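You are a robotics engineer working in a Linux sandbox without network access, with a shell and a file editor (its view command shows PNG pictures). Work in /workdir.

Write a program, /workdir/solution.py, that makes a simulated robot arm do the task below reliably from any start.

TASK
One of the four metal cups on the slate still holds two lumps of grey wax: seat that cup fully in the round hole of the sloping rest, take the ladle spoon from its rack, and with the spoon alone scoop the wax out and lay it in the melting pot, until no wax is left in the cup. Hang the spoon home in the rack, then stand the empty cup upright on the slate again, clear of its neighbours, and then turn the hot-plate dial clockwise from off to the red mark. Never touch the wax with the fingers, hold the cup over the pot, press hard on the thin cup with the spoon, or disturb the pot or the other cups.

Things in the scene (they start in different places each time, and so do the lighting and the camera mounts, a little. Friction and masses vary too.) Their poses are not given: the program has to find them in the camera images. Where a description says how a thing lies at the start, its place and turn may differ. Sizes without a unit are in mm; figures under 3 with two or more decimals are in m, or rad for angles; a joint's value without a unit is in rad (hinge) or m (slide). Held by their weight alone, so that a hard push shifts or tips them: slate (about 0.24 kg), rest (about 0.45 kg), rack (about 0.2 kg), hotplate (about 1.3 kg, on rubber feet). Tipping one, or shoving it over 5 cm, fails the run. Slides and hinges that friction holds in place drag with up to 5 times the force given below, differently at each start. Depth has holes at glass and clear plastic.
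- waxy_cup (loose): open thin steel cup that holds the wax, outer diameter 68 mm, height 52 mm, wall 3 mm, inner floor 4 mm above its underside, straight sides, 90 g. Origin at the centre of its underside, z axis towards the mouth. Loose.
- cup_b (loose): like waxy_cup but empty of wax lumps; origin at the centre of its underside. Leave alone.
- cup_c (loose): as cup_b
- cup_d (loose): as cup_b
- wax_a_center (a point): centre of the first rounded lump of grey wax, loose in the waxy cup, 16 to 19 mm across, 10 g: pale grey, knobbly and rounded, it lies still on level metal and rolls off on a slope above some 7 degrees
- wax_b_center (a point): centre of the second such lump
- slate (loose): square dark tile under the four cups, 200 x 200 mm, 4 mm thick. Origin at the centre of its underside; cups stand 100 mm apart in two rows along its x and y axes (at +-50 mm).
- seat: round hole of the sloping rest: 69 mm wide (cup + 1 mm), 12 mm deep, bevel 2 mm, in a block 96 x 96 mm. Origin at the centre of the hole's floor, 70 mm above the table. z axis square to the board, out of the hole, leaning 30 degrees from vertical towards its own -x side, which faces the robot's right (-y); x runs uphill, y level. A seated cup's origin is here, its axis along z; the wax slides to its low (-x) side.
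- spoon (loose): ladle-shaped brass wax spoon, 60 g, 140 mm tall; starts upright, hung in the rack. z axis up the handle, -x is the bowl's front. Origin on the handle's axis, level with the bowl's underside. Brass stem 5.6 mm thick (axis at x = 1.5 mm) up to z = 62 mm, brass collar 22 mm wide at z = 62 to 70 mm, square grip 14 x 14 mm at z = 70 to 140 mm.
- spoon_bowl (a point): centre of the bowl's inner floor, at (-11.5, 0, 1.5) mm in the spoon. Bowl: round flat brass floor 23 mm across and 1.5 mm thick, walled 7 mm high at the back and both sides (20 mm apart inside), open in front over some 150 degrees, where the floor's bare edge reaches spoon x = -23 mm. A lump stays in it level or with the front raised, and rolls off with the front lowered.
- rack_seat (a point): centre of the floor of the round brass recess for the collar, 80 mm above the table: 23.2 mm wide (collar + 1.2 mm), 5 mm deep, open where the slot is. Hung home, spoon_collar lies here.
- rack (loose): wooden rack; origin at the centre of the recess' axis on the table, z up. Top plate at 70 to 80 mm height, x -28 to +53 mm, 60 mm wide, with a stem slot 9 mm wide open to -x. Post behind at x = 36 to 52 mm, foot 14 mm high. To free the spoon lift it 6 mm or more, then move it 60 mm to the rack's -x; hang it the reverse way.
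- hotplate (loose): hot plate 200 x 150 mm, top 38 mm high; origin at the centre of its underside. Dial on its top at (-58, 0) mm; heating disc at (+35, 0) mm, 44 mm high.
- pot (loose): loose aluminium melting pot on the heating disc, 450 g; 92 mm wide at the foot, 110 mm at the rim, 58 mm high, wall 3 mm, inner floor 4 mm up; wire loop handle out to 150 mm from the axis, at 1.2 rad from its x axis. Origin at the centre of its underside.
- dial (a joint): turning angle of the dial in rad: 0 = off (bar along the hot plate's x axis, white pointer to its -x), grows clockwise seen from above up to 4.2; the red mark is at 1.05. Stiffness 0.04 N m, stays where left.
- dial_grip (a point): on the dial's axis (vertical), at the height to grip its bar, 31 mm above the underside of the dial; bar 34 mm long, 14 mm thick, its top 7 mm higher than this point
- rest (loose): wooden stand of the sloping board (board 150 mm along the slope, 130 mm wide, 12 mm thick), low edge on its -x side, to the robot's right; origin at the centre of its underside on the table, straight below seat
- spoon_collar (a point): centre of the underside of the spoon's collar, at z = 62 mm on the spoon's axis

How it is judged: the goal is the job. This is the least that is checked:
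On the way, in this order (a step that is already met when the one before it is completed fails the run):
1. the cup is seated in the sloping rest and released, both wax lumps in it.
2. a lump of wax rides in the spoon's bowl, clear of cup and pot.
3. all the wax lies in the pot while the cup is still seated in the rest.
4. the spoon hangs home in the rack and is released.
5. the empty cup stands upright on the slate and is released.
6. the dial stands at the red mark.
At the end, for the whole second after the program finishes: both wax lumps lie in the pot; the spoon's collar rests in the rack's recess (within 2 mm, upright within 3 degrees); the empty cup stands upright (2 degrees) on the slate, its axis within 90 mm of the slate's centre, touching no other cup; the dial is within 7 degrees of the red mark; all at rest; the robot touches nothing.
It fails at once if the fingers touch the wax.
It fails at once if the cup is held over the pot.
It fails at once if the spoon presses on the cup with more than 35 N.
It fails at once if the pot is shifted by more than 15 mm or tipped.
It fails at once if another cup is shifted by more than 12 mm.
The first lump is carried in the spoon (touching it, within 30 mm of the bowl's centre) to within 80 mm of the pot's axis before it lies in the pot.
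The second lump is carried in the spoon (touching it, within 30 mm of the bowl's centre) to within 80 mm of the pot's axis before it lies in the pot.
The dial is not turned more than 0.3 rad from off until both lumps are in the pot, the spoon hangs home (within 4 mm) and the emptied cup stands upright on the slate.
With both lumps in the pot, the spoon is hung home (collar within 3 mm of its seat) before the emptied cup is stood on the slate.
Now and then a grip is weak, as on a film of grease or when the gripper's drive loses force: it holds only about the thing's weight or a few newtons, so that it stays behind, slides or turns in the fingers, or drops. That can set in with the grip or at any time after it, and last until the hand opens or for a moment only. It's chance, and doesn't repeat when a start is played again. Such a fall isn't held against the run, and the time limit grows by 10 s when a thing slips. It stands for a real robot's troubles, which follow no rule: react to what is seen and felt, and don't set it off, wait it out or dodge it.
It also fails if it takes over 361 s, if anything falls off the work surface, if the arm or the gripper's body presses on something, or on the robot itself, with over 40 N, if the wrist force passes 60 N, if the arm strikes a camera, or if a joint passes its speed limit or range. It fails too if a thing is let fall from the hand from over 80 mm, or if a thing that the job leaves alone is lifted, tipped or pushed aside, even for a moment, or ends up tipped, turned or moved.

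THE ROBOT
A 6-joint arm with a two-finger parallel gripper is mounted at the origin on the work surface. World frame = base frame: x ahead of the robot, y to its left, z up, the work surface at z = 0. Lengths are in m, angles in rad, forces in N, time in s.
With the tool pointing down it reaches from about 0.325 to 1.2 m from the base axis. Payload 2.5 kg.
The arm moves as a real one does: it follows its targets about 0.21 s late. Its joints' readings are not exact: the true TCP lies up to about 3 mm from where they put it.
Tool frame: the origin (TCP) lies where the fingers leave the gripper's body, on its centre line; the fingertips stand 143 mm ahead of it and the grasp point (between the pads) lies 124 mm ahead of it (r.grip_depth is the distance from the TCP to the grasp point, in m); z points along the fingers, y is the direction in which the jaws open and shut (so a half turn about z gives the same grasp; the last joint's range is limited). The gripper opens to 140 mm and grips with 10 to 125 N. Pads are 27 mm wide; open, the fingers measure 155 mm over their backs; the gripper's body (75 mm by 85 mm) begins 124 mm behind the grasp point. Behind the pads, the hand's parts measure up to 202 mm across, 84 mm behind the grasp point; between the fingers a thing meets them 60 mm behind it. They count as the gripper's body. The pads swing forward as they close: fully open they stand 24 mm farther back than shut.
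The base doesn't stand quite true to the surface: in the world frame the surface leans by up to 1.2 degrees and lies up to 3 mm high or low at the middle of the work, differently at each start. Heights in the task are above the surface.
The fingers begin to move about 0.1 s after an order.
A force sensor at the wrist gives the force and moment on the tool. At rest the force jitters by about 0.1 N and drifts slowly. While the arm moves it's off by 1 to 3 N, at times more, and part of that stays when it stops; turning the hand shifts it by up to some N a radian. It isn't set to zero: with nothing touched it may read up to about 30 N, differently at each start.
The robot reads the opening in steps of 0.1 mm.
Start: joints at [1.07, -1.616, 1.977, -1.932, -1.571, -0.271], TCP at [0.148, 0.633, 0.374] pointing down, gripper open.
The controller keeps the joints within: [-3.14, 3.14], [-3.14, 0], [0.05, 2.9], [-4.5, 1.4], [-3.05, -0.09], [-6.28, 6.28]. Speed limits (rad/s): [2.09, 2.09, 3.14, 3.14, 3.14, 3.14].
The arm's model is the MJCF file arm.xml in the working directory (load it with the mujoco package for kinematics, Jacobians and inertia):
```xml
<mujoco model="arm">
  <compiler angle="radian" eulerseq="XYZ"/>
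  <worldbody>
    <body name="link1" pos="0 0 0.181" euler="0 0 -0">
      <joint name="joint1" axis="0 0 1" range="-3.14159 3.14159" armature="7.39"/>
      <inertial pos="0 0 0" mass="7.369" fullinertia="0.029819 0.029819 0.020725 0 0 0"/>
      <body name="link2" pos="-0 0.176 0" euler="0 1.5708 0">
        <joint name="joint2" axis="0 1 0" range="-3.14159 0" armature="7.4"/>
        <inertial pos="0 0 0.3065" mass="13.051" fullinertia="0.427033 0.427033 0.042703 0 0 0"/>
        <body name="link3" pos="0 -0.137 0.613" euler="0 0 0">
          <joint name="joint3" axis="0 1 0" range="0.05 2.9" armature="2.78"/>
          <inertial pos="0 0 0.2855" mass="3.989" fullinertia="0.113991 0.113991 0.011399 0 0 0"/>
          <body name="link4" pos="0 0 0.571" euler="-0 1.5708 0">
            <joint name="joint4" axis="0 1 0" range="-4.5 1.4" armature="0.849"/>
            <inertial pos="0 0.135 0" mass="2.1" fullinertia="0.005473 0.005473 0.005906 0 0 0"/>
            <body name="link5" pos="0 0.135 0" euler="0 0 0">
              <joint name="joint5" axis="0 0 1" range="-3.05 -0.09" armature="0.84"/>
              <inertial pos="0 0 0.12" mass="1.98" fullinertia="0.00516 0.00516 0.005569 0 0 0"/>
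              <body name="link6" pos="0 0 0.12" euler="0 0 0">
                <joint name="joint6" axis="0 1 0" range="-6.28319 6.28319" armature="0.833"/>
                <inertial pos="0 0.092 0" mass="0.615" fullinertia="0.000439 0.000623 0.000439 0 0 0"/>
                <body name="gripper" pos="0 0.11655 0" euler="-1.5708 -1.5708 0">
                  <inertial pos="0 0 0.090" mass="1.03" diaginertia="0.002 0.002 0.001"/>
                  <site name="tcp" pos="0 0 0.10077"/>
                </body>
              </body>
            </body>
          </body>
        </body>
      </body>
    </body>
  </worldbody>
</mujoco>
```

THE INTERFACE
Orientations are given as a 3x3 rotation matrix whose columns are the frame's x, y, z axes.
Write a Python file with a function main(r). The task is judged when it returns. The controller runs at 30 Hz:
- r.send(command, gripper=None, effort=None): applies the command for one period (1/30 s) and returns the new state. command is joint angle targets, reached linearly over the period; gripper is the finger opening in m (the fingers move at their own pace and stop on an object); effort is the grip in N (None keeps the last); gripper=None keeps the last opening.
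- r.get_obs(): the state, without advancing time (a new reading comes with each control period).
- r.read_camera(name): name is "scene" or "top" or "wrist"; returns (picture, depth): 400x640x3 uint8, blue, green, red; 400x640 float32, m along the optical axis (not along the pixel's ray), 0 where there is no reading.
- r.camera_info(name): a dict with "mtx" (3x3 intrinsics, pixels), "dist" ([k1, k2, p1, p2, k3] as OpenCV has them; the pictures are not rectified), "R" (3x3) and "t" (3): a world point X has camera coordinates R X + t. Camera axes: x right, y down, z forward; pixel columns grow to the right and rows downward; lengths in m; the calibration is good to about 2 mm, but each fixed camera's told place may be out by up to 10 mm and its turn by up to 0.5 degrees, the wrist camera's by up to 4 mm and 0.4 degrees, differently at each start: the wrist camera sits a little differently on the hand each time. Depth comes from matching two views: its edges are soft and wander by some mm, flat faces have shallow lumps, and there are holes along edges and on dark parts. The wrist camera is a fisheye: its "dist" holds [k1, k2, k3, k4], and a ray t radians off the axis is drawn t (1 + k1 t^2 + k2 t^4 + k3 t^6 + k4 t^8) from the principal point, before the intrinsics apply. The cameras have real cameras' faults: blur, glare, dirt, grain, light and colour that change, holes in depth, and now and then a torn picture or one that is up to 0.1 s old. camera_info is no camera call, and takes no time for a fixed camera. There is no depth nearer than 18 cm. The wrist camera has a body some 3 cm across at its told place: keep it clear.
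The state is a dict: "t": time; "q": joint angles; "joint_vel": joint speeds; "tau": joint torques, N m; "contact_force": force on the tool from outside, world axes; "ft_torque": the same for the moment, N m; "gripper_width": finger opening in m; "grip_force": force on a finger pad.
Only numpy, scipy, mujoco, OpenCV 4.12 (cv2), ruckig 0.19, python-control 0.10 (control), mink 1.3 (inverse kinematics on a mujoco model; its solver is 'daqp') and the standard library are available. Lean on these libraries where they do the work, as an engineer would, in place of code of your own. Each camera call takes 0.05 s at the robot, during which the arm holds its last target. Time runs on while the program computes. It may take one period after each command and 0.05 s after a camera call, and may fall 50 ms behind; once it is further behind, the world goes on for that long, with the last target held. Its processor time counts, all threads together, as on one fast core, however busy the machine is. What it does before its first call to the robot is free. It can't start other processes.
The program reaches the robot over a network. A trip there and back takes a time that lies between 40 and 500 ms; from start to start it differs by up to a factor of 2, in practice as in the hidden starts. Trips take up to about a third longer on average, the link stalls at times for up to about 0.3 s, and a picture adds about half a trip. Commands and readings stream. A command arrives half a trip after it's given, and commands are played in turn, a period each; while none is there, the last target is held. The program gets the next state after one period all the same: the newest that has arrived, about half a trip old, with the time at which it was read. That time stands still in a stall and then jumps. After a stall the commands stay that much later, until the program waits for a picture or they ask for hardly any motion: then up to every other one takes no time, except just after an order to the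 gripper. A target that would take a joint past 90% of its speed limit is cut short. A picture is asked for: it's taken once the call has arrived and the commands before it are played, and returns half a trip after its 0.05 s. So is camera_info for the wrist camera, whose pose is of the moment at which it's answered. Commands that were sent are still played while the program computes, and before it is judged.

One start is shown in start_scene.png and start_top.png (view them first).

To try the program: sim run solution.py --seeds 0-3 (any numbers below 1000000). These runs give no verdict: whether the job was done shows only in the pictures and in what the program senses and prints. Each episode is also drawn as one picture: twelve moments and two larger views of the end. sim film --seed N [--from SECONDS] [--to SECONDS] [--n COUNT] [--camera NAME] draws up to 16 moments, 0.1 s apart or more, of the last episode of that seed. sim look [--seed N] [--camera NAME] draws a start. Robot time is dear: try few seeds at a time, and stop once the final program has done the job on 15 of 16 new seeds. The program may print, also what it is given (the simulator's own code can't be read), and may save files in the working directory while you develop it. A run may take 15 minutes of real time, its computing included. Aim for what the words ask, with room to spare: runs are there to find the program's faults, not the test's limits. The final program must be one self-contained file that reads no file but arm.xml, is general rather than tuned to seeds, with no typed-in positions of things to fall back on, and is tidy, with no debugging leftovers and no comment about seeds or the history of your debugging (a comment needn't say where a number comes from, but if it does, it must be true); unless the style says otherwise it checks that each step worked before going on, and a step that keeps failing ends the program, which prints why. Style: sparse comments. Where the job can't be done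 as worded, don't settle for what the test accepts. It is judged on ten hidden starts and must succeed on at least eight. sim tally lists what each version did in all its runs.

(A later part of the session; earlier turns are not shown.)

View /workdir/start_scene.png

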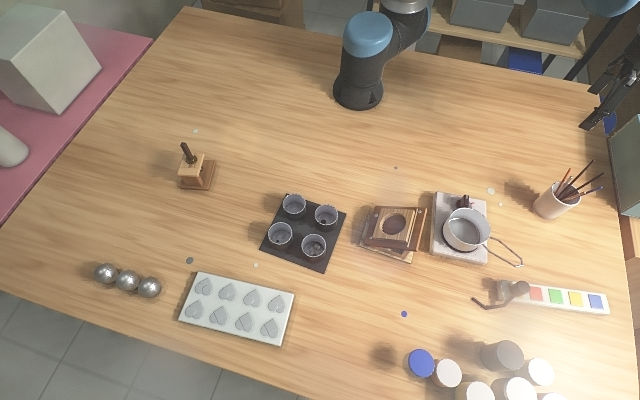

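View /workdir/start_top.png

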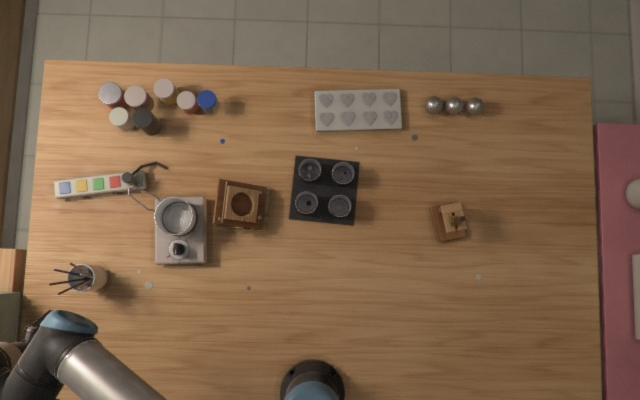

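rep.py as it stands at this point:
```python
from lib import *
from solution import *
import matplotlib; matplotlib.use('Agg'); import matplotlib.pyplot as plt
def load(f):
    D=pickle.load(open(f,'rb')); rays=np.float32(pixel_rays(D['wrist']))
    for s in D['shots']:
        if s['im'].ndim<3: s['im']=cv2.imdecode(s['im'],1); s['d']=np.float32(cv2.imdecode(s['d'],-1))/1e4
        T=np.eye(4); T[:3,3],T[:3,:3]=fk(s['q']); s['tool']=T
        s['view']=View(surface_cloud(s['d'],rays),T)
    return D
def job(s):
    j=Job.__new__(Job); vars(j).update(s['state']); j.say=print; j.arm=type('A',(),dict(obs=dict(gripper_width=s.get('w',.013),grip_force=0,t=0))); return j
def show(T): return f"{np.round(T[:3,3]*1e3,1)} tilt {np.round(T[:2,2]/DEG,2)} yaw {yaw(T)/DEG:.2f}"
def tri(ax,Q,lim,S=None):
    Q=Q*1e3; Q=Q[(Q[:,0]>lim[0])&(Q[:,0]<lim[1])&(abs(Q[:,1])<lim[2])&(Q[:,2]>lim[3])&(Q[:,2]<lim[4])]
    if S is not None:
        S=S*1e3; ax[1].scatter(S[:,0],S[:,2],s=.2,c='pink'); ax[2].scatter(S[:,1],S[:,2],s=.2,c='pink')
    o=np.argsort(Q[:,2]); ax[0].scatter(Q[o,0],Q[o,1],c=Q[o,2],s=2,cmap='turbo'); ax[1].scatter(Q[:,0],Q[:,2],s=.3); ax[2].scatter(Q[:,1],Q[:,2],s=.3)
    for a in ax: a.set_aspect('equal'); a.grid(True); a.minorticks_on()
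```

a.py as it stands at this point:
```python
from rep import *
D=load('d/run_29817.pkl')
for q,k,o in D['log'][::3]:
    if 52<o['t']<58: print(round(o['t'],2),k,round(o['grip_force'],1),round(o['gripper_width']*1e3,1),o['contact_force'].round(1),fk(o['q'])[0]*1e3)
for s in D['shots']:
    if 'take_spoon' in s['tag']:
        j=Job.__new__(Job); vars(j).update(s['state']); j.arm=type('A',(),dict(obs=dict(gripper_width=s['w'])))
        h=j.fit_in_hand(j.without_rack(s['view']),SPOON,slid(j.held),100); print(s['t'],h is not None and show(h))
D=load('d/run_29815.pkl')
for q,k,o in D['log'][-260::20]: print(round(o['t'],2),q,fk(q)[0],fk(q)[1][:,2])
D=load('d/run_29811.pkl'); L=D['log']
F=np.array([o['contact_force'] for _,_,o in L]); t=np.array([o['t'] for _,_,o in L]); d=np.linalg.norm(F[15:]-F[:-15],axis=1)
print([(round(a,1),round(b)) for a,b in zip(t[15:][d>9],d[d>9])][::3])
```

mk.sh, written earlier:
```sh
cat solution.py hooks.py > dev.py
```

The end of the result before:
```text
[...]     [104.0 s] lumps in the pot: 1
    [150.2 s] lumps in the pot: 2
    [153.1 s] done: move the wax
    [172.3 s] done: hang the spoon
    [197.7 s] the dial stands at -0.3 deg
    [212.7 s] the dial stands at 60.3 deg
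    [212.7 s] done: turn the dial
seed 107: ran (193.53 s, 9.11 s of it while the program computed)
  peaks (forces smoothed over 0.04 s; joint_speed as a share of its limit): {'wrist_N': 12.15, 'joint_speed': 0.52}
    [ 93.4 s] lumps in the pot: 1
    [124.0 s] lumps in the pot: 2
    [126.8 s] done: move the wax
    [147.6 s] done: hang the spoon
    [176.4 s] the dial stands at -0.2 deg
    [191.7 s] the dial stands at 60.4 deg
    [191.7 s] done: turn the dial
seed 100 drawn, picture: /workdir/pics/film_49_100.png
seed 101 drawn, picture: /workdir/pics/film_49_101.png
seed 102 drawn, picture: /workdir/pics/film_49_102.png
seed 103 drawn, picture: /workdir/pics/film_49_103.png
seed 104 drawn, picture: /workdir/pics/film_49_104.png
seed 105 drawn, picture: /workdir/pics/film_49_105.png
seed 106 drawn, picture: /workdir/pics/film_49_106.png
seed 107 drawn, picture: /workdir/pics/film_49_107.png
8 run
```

```bash
cd /workdir; sim film --seed 106 --from 61 --to 91 --n 16 --camera wrist;  sim film --seed 106 --from 106 --to 136 --n 16 --camera wrist
```

View /workdir/pics/part_6_106.png

View /workdir/pics/part_7_106.png

```text
picture: /workdir/pics/part_6_106.png
picture: /workdir/pics/part_7_106.png
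```

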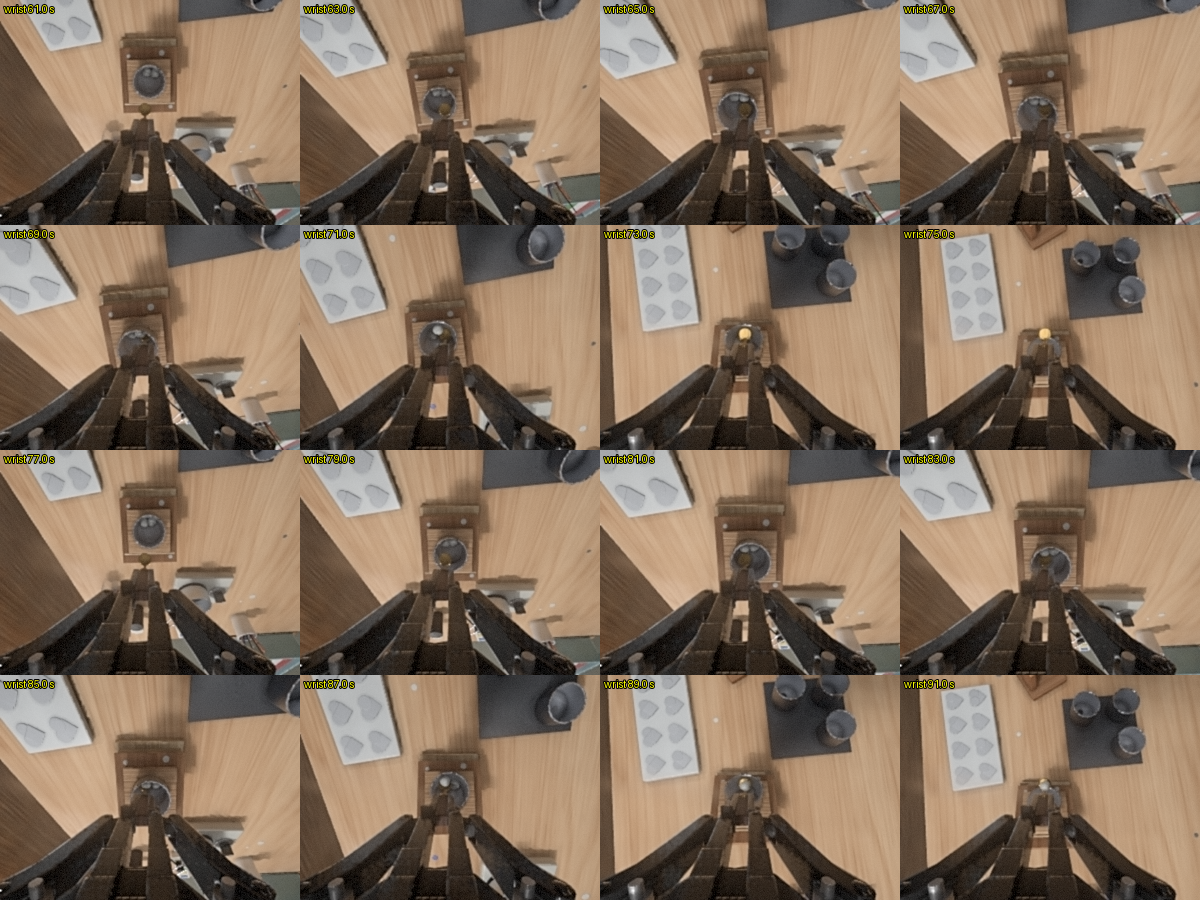

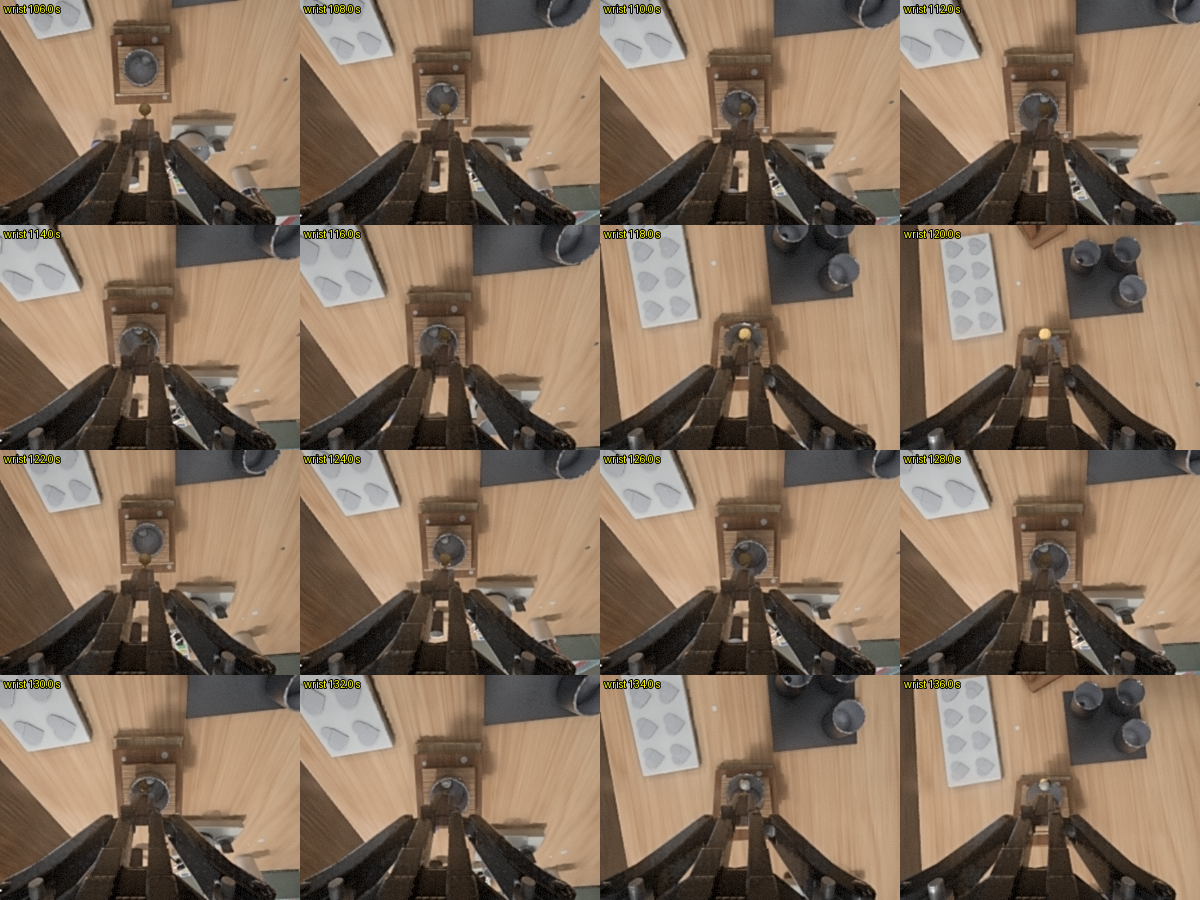

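```bash
cd /workdir; sh mk.sh; sim run dev.py --seeds 103 > o6.txt; grep "peaks\|done\|REC\|felt\|trouble" o6.txt; cat > a.py <<'E'
from rep import *
import re
f=re.search(r'REC (\S+)',open('o6.txt').read()).group(1); L=pickle.load(open(f,'rb'))['log']
F=np.array([o['contact_force'] for _,_,o in L]); t=np.array([o['t'] for _,_,o in L])
fig,ax=plt.subplots(2,1,figsize=(20,9),sharex=True); ax[0].plot(t,F-F[0]); ax[1].plot(t,[o['gripper_width'] for _,_,o in L]); ax[0].grid(); plt.tight_layout(); plt.savefig('v.png',dpi=90)
E
python a.py
```

View /workdir/v.png

```text
  peaks (forces smoothed over 0.04 s; joint_speed as a share of its limit): {'wrist_N': 15.78, 'joint_speed': 0.55}
    [  0.0 s] done: find the things
    [ 24.8 s] done: survey them closely
    [ 45.8 s] done: seat the cup
    [125.8 s] done: move the wax
    [146.3 s] done: hang the spoon
    [168.5 s] done: return the cup
    [189.8 s] done: turn the dial
    REC d/run_5013.pkl
```

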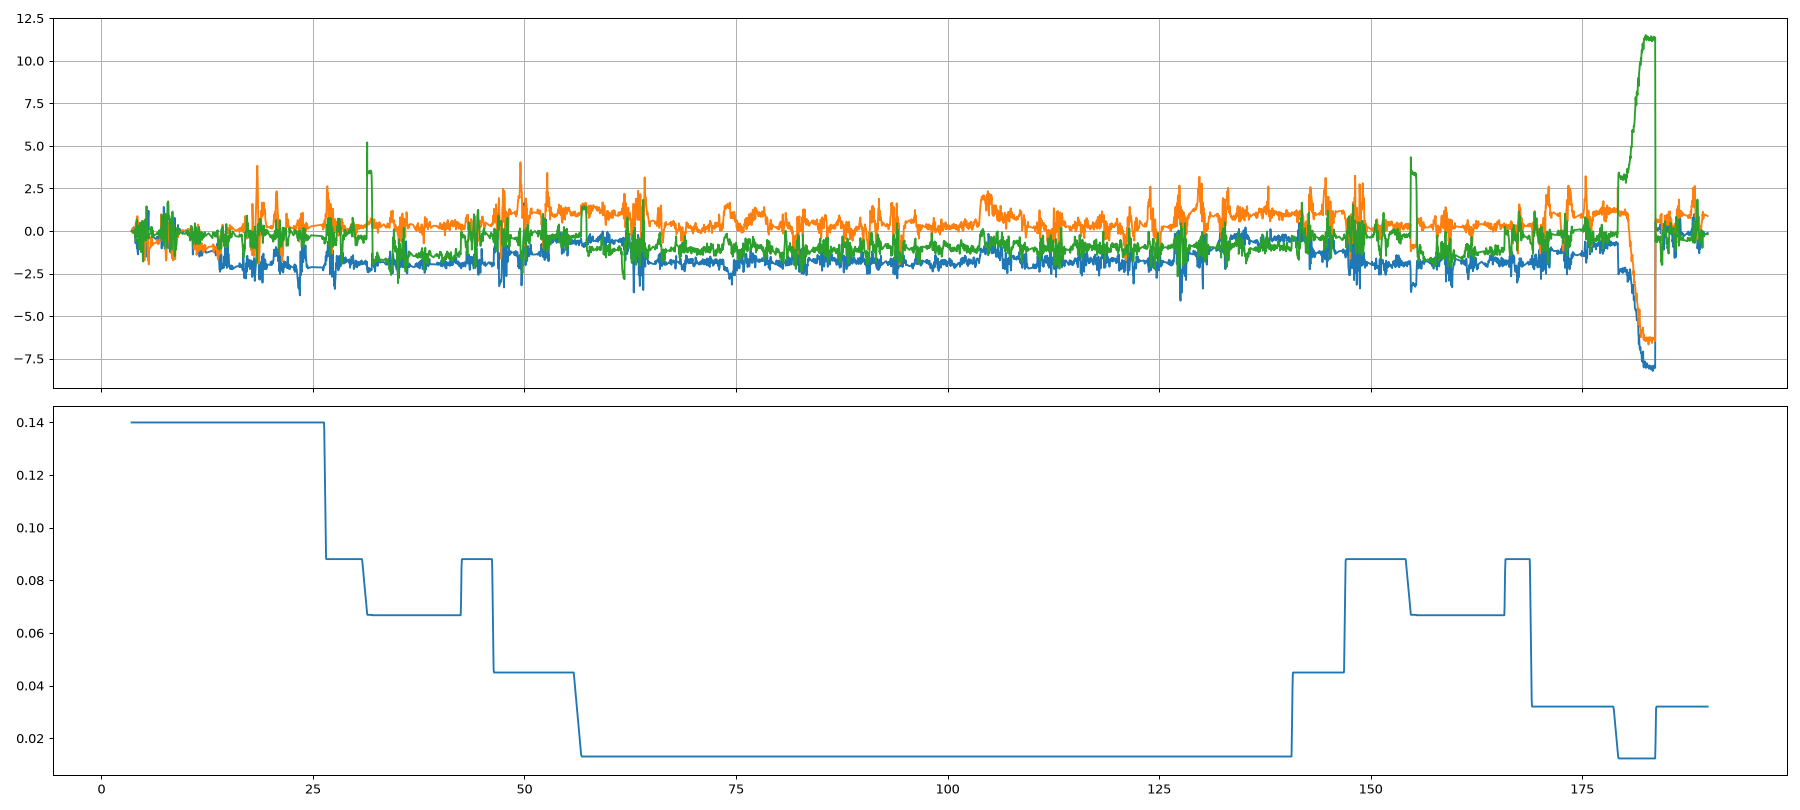

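```bash
cd /workdir; sim run solution.py --seeds 108-115 > f2.txt; grep -v "done: [fsmh]\|printed" f2.txt | cut -c1-150; python - <<'E'
import cv2,glob,numpy as np
for k,rg in enumerate((range(100,108),range(108,116))):
    ims=[]
    for s in rg:
        im=cv2.imread(glob.glob(f'pics/film_*_{s}.png')[0])[675:]; im=np.hstack([im[20:330,100:500],im[130:440,600:1200]]); cv2.putText(im,str(s),(5,300),0,1,(0,255,255),2); ims.append(im)
    cv2.imwrite(f'e{k}.png',np.vstack([np.hstack(ims[i:i+2]) for i in range(0,8,2)]))
E
```

View /workdir/e0.png

View /workdir/e1.png

```text
seed 108: ran (191.84 s, 10.4 s of it while the program computed)
  peaks (forces smoothed over 0.04 s; joint_speed as a share of its limit): {'wrist_N': 13.37, 'joint_speed': 0.62}
    [ 91.8 s] lumps in the pot: 1
    [122.0 s] lumps in the pot: 2
    [155.4 s] it moved in the fingers by 3 mm, 4 deg
    [168.7 s] done: return the cup
    [174.6 s] the dial stands at 0.2 deg
    [190.1 s] the dial stands at 60.7 deg
    [190.1 s] done: turn the dial
seed 109: ran (192.57 s, 8.79 s of it while the program computed)
  peaks (forces smoothed over 0.04 s; joint_speed as a share of its limit): {'wrist_N': 11.42, 'joint_speed': 0.59}
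    [ 92.9 s] lumps in the pot: 1
    [123.7 s] lumps in the pot: 2
    [169.3 s] done: return the cup
    [175.1 s] the dial stands at 0.5 deg
    [190.8 s] the dial stands at 60.0 deg
    [190.8 s] done: turn the dial
seed 110: ran (191.97 s, 9.12 s of it while the program computed)
  peaks (forces smoothed over 0.04 s; joint_speed as a share of its limit): {'wrist_N': 13.58, 'joint_speed': 0.46}
    [ 92.9 s] lumps in the pot: 1
    [123.1 s] lumps in the pot: 2
    [168.8 s] done: return the cup
    [174.9 s] the dial stands at -0.7 deg
    [190.2 s] the dial stands at 60.5 deg
    [190.2 s] done: turn the dial
seed 111: ran (199.42 s, 12.19 s of it while the program computed)
  peaks (forces smoothed over 0.04 s; joint_speed as a share of its limit): {'wrist_N': 12.11, 'joint_speed': 0.46}
    [ 38.7 s] it moved in the fingers by 3 mm, 0 deg
    [ 96.8 s] lumps in the pot: 1
    [127.6 s] lumps in the pot: 2
    [161.8 s] it moved in the fingers by 3 mm, 0 deg
    [175.8 s] done: return the cup
    [182.1 s] the dial stands at 0.0 deg
    [197.6 s] the dial stands at 58.9 deg
    [197.6 s] done: turn the dial
seed 112: ran (208.74 s, 9.41 s of it while the program computed)
  peaks (forces smoothed over 0.04 s; joint_speed as a share of its limit): {'wrist_N': 12.54, 'joint_speed': 0.56}
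    [ 58.4 s] trouble: the spoon did not come out of the rack with the hand
    [113.3 s] lumps in the pot: 1
    [142.8 s] lumps in the pot: 2
    [186.3 s] done: return the cup
    [191.8 s] the dial stands at -0.8 deg
    [207.0 s] the dial stands at 59.8 deg
    [207.0 s] done: turn the dial
seed 113: ran (195.12 s, 8.9 s of it while the program computed)
  peaks (forces smoothed over 0.04 s; joint_speed as a share of its limit): {'wrist_N': 17.87, 'joint_speed': 0.52}
    [ 94.1 s] lumps in the pot: 1
    [125.4 s] lumps in the pot: 2
    [171.4 s] done: return the cup
    [177.5 s] the dial stands at -1.6 deg
    [193.3 s] the dial stands at 58.3 deg
    [193.3 s] done: turn the dial
seed 114: ran (180.76 s, 8.83 s of it while the program computed)
  peaks (forces smoothed over 0.04 s; joint_speed as a share of its limit): {'wrist_N': 11.98, 'joint_speed': 0.54}
    [ 86.6 s] lumps in the pot: 1
    [116.7 s] lumps in the pot: 2
    [159.1 s] done: return the cup
    [164.8 s] the dial stands at -0.9 deg
    [179.0 s] the dial stands at 61.1 deg
    [179.0 s] done: turn the dial
seed 115: ran (194.53 s, 10.78 s of it while the program computed)
  peaks (forces smoothed over 0.04 s; joint_speed as a share of its limit): {'wrist_N': 9.82, 'joint_speed': 0.49}
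    [ 86.8 s] lumps in the pot: 1
    [ 98.0 s] the spoon was blocked in the cup
    [129.2 s] lumps in the pot: 2
    [160.6 s] it moved in the fingers by 4 mm, 1 deg
    [173.1 s] done: return the cup
    [178.5 s] the dial stands at 0.0 deg
    [192.8 s] the dial stands at 60.5 deg
    [192.8 s] done: turn the dial
seed 108 drawn, picture: /workdir/pics/film_58_108.png
seed 109 drawn, picture: /workdir/pics/film_58_109.png
seed 110 drawn, picture: /workdir/pics/film_58_110.png
seed 111 drawn, picture: /workdir/pics/film_58_111.png
seed 112 drawn, picture: /workdir/pics/film_58_112.png
seed 113 drawn, picture: /workdir/pics/film_58_113.png
seed 114 drawn, picture: /workdir/pics/film_58_114.png
seed 115 drawn, picture: /workdir/pics/film_58_115.png
8 run
```

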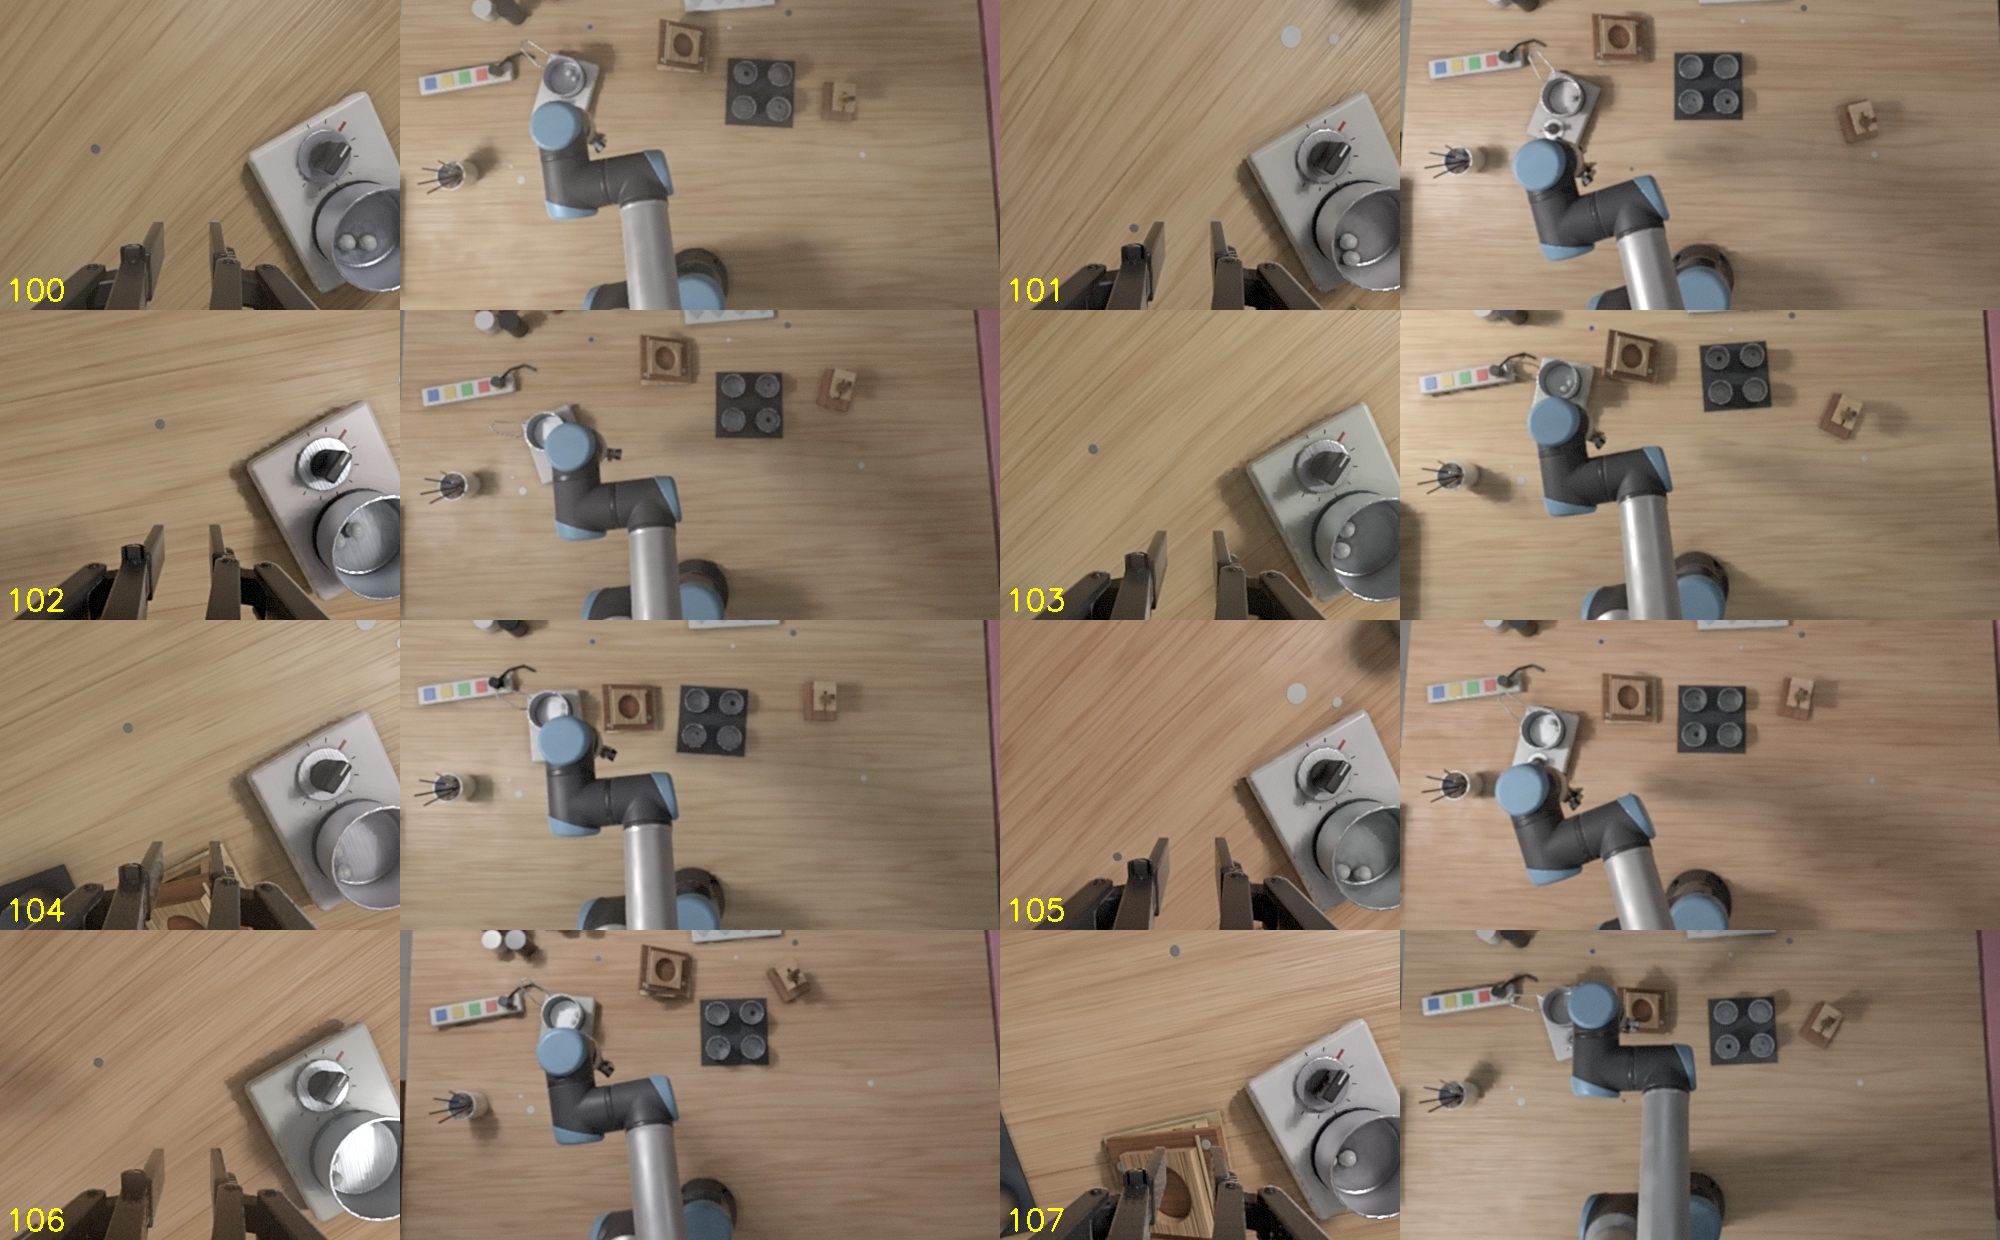

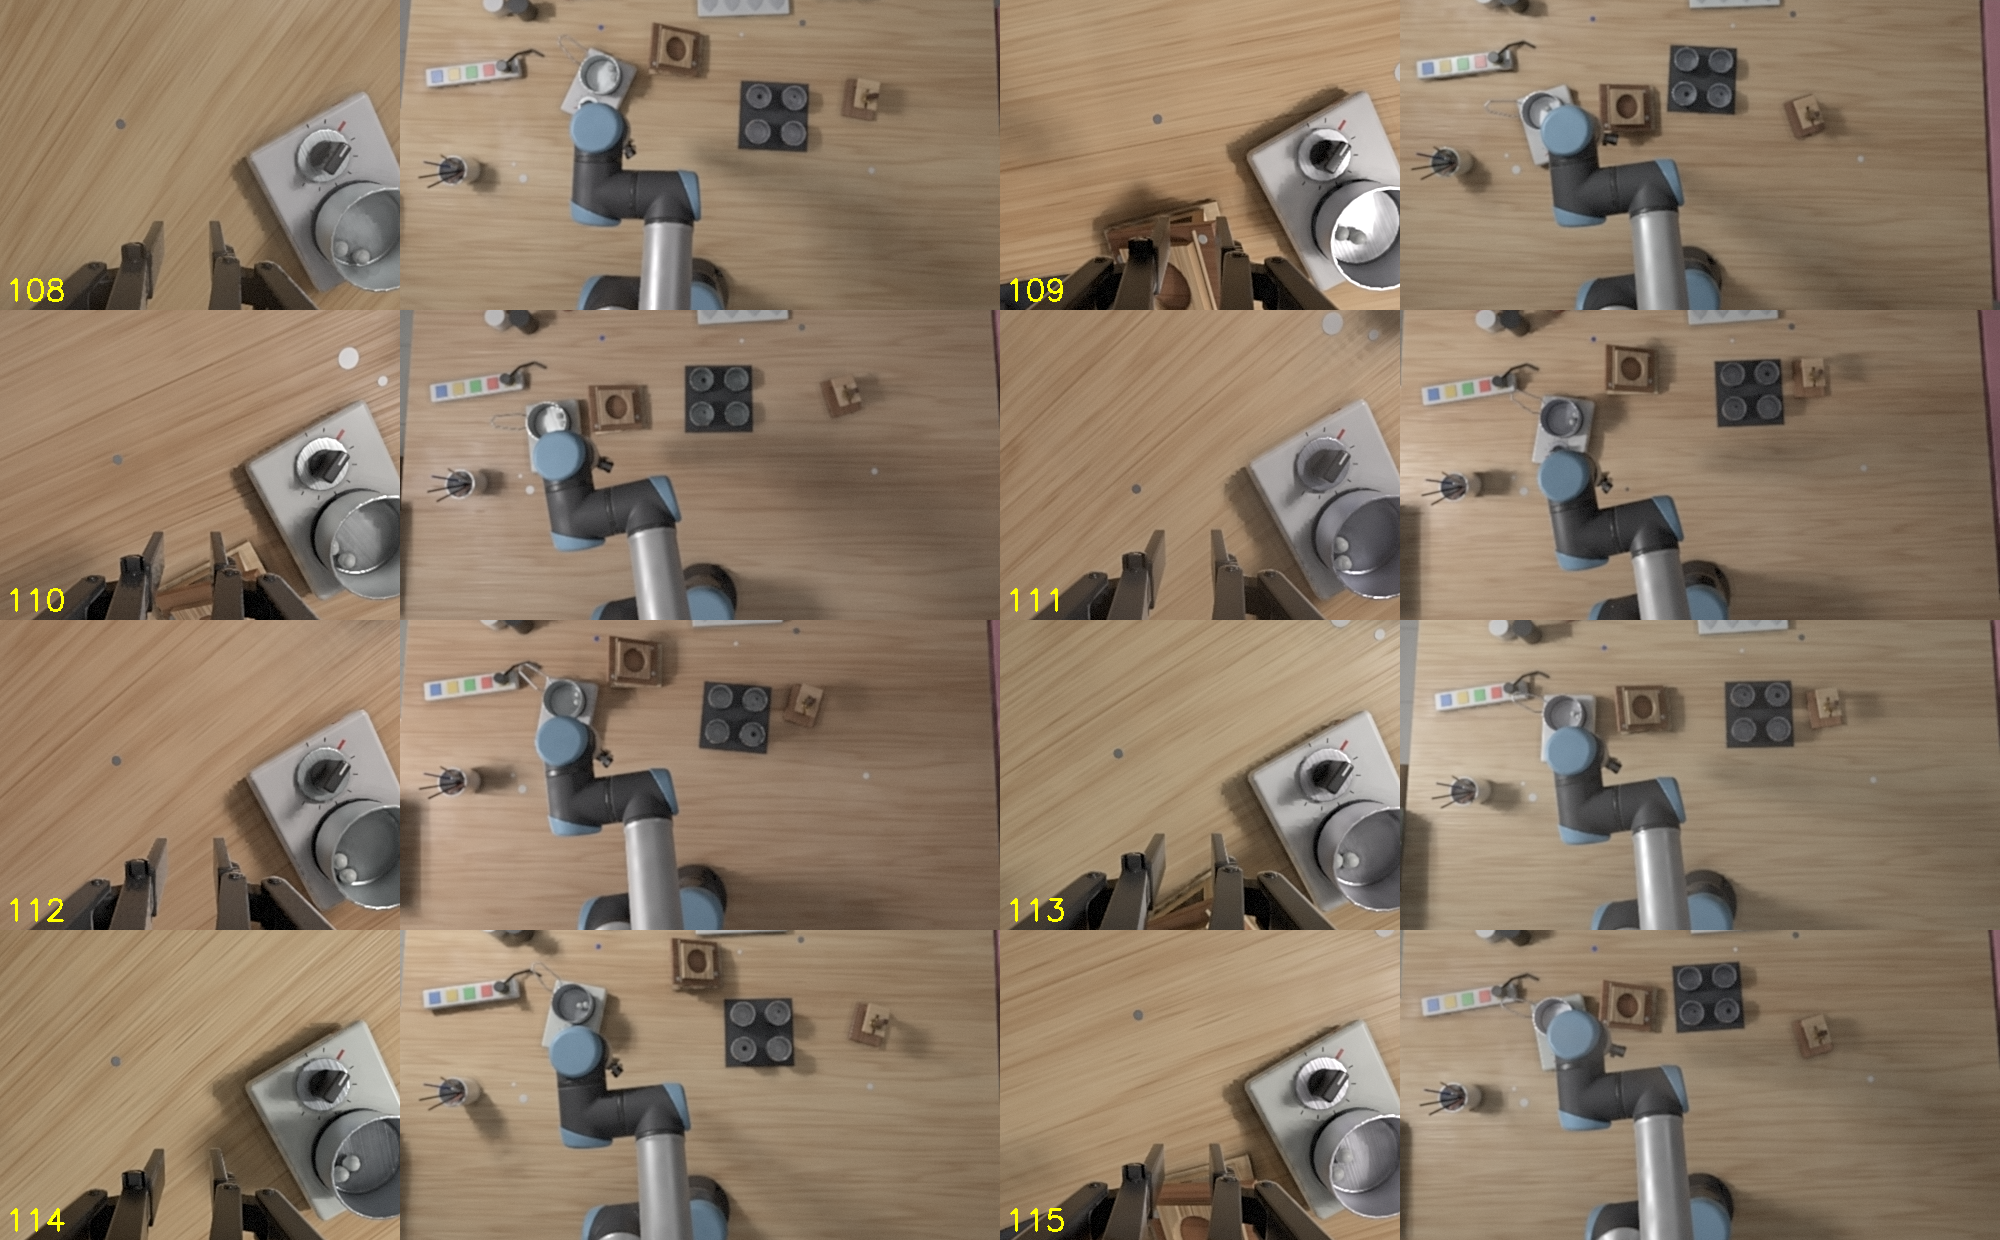

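```bash
cd /workdir; sim tally | tail -12; grep -n -i "seed\|debug\|pickle\|open(" solution.py; rm -rf d __pycache__ a.py b.py u.py lib.py rep.py hooks.py inj.py dev.py devi.py probe*.py *.sh o?.txt v*.png w*.png e?.png; ls; wc -l solution.py
```

```text
version 1, probe0.py: 2 runs, on seeds 0-1; peak wrist force 0 N, highest fall 0 mm, largest shift of a thing to be left alone 0 mm
version 2, probe1.py: 2 runs, on seeds 0-1; peak wrist force 1 N, highest fall 0 mm, largest shift of a thing to be left alone 0 mm
version 3, dev.py: 1 runs, on seeds 1; peak wrist force 19 N, highest fall 5 mm, largest shift of a thing to be left alone 0 mm
version 4, dev.py: 4 runs, on seeds 2-5; peak wrist force 15 N, highest fall 2 mm, largest shift of a thing to be left alone 0 mm
version 5, dev.py: 4 runs, on seeds 3-4,6-7; peak wrist force 13 N, highest fall 8 mm, largest shift of a thing to be left alone 0 mm
version 6, probe2.py: 16 runs, on seeds 10-25; peak wrist force 0 N, highest fall 0 mm, largest shift of a thing to be left alone 0 mm
version 7, devi.py: 4 runs, on seeds 0,8-10; peak wrist force 61 N, highest fall 76 mm, largest shift of a thing to be left alone 0 mm
version 8, devi.py: 4 runs, on seeds 0,10-12; peak wrist force 20 N, highest fall 80 mm, largest shift of a thing to be left alone 0 mm
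version 9, devi.py: 4 runs, on seeds 13-16; peak wrist force 44 N, highest fall 99 mm, largest shift of a thing to be left alone 0 mm
version 10, solution.py as it stands: 16 runs, on seeds 100-115; peak wrist force 19 N, highest fall 8 mm, largest shift of a thing to be left alone 1 mm
version 11, dev.py: 1 runs, on seeds 103; peak wrist force 16 N, highest fall 5 mm, largest shift of a thing to be left alone 0 mm
arm.xml
f1.txt
f2.txt
pics
solution.py
start_scene.png
start_top.png
1192 solution.py
```

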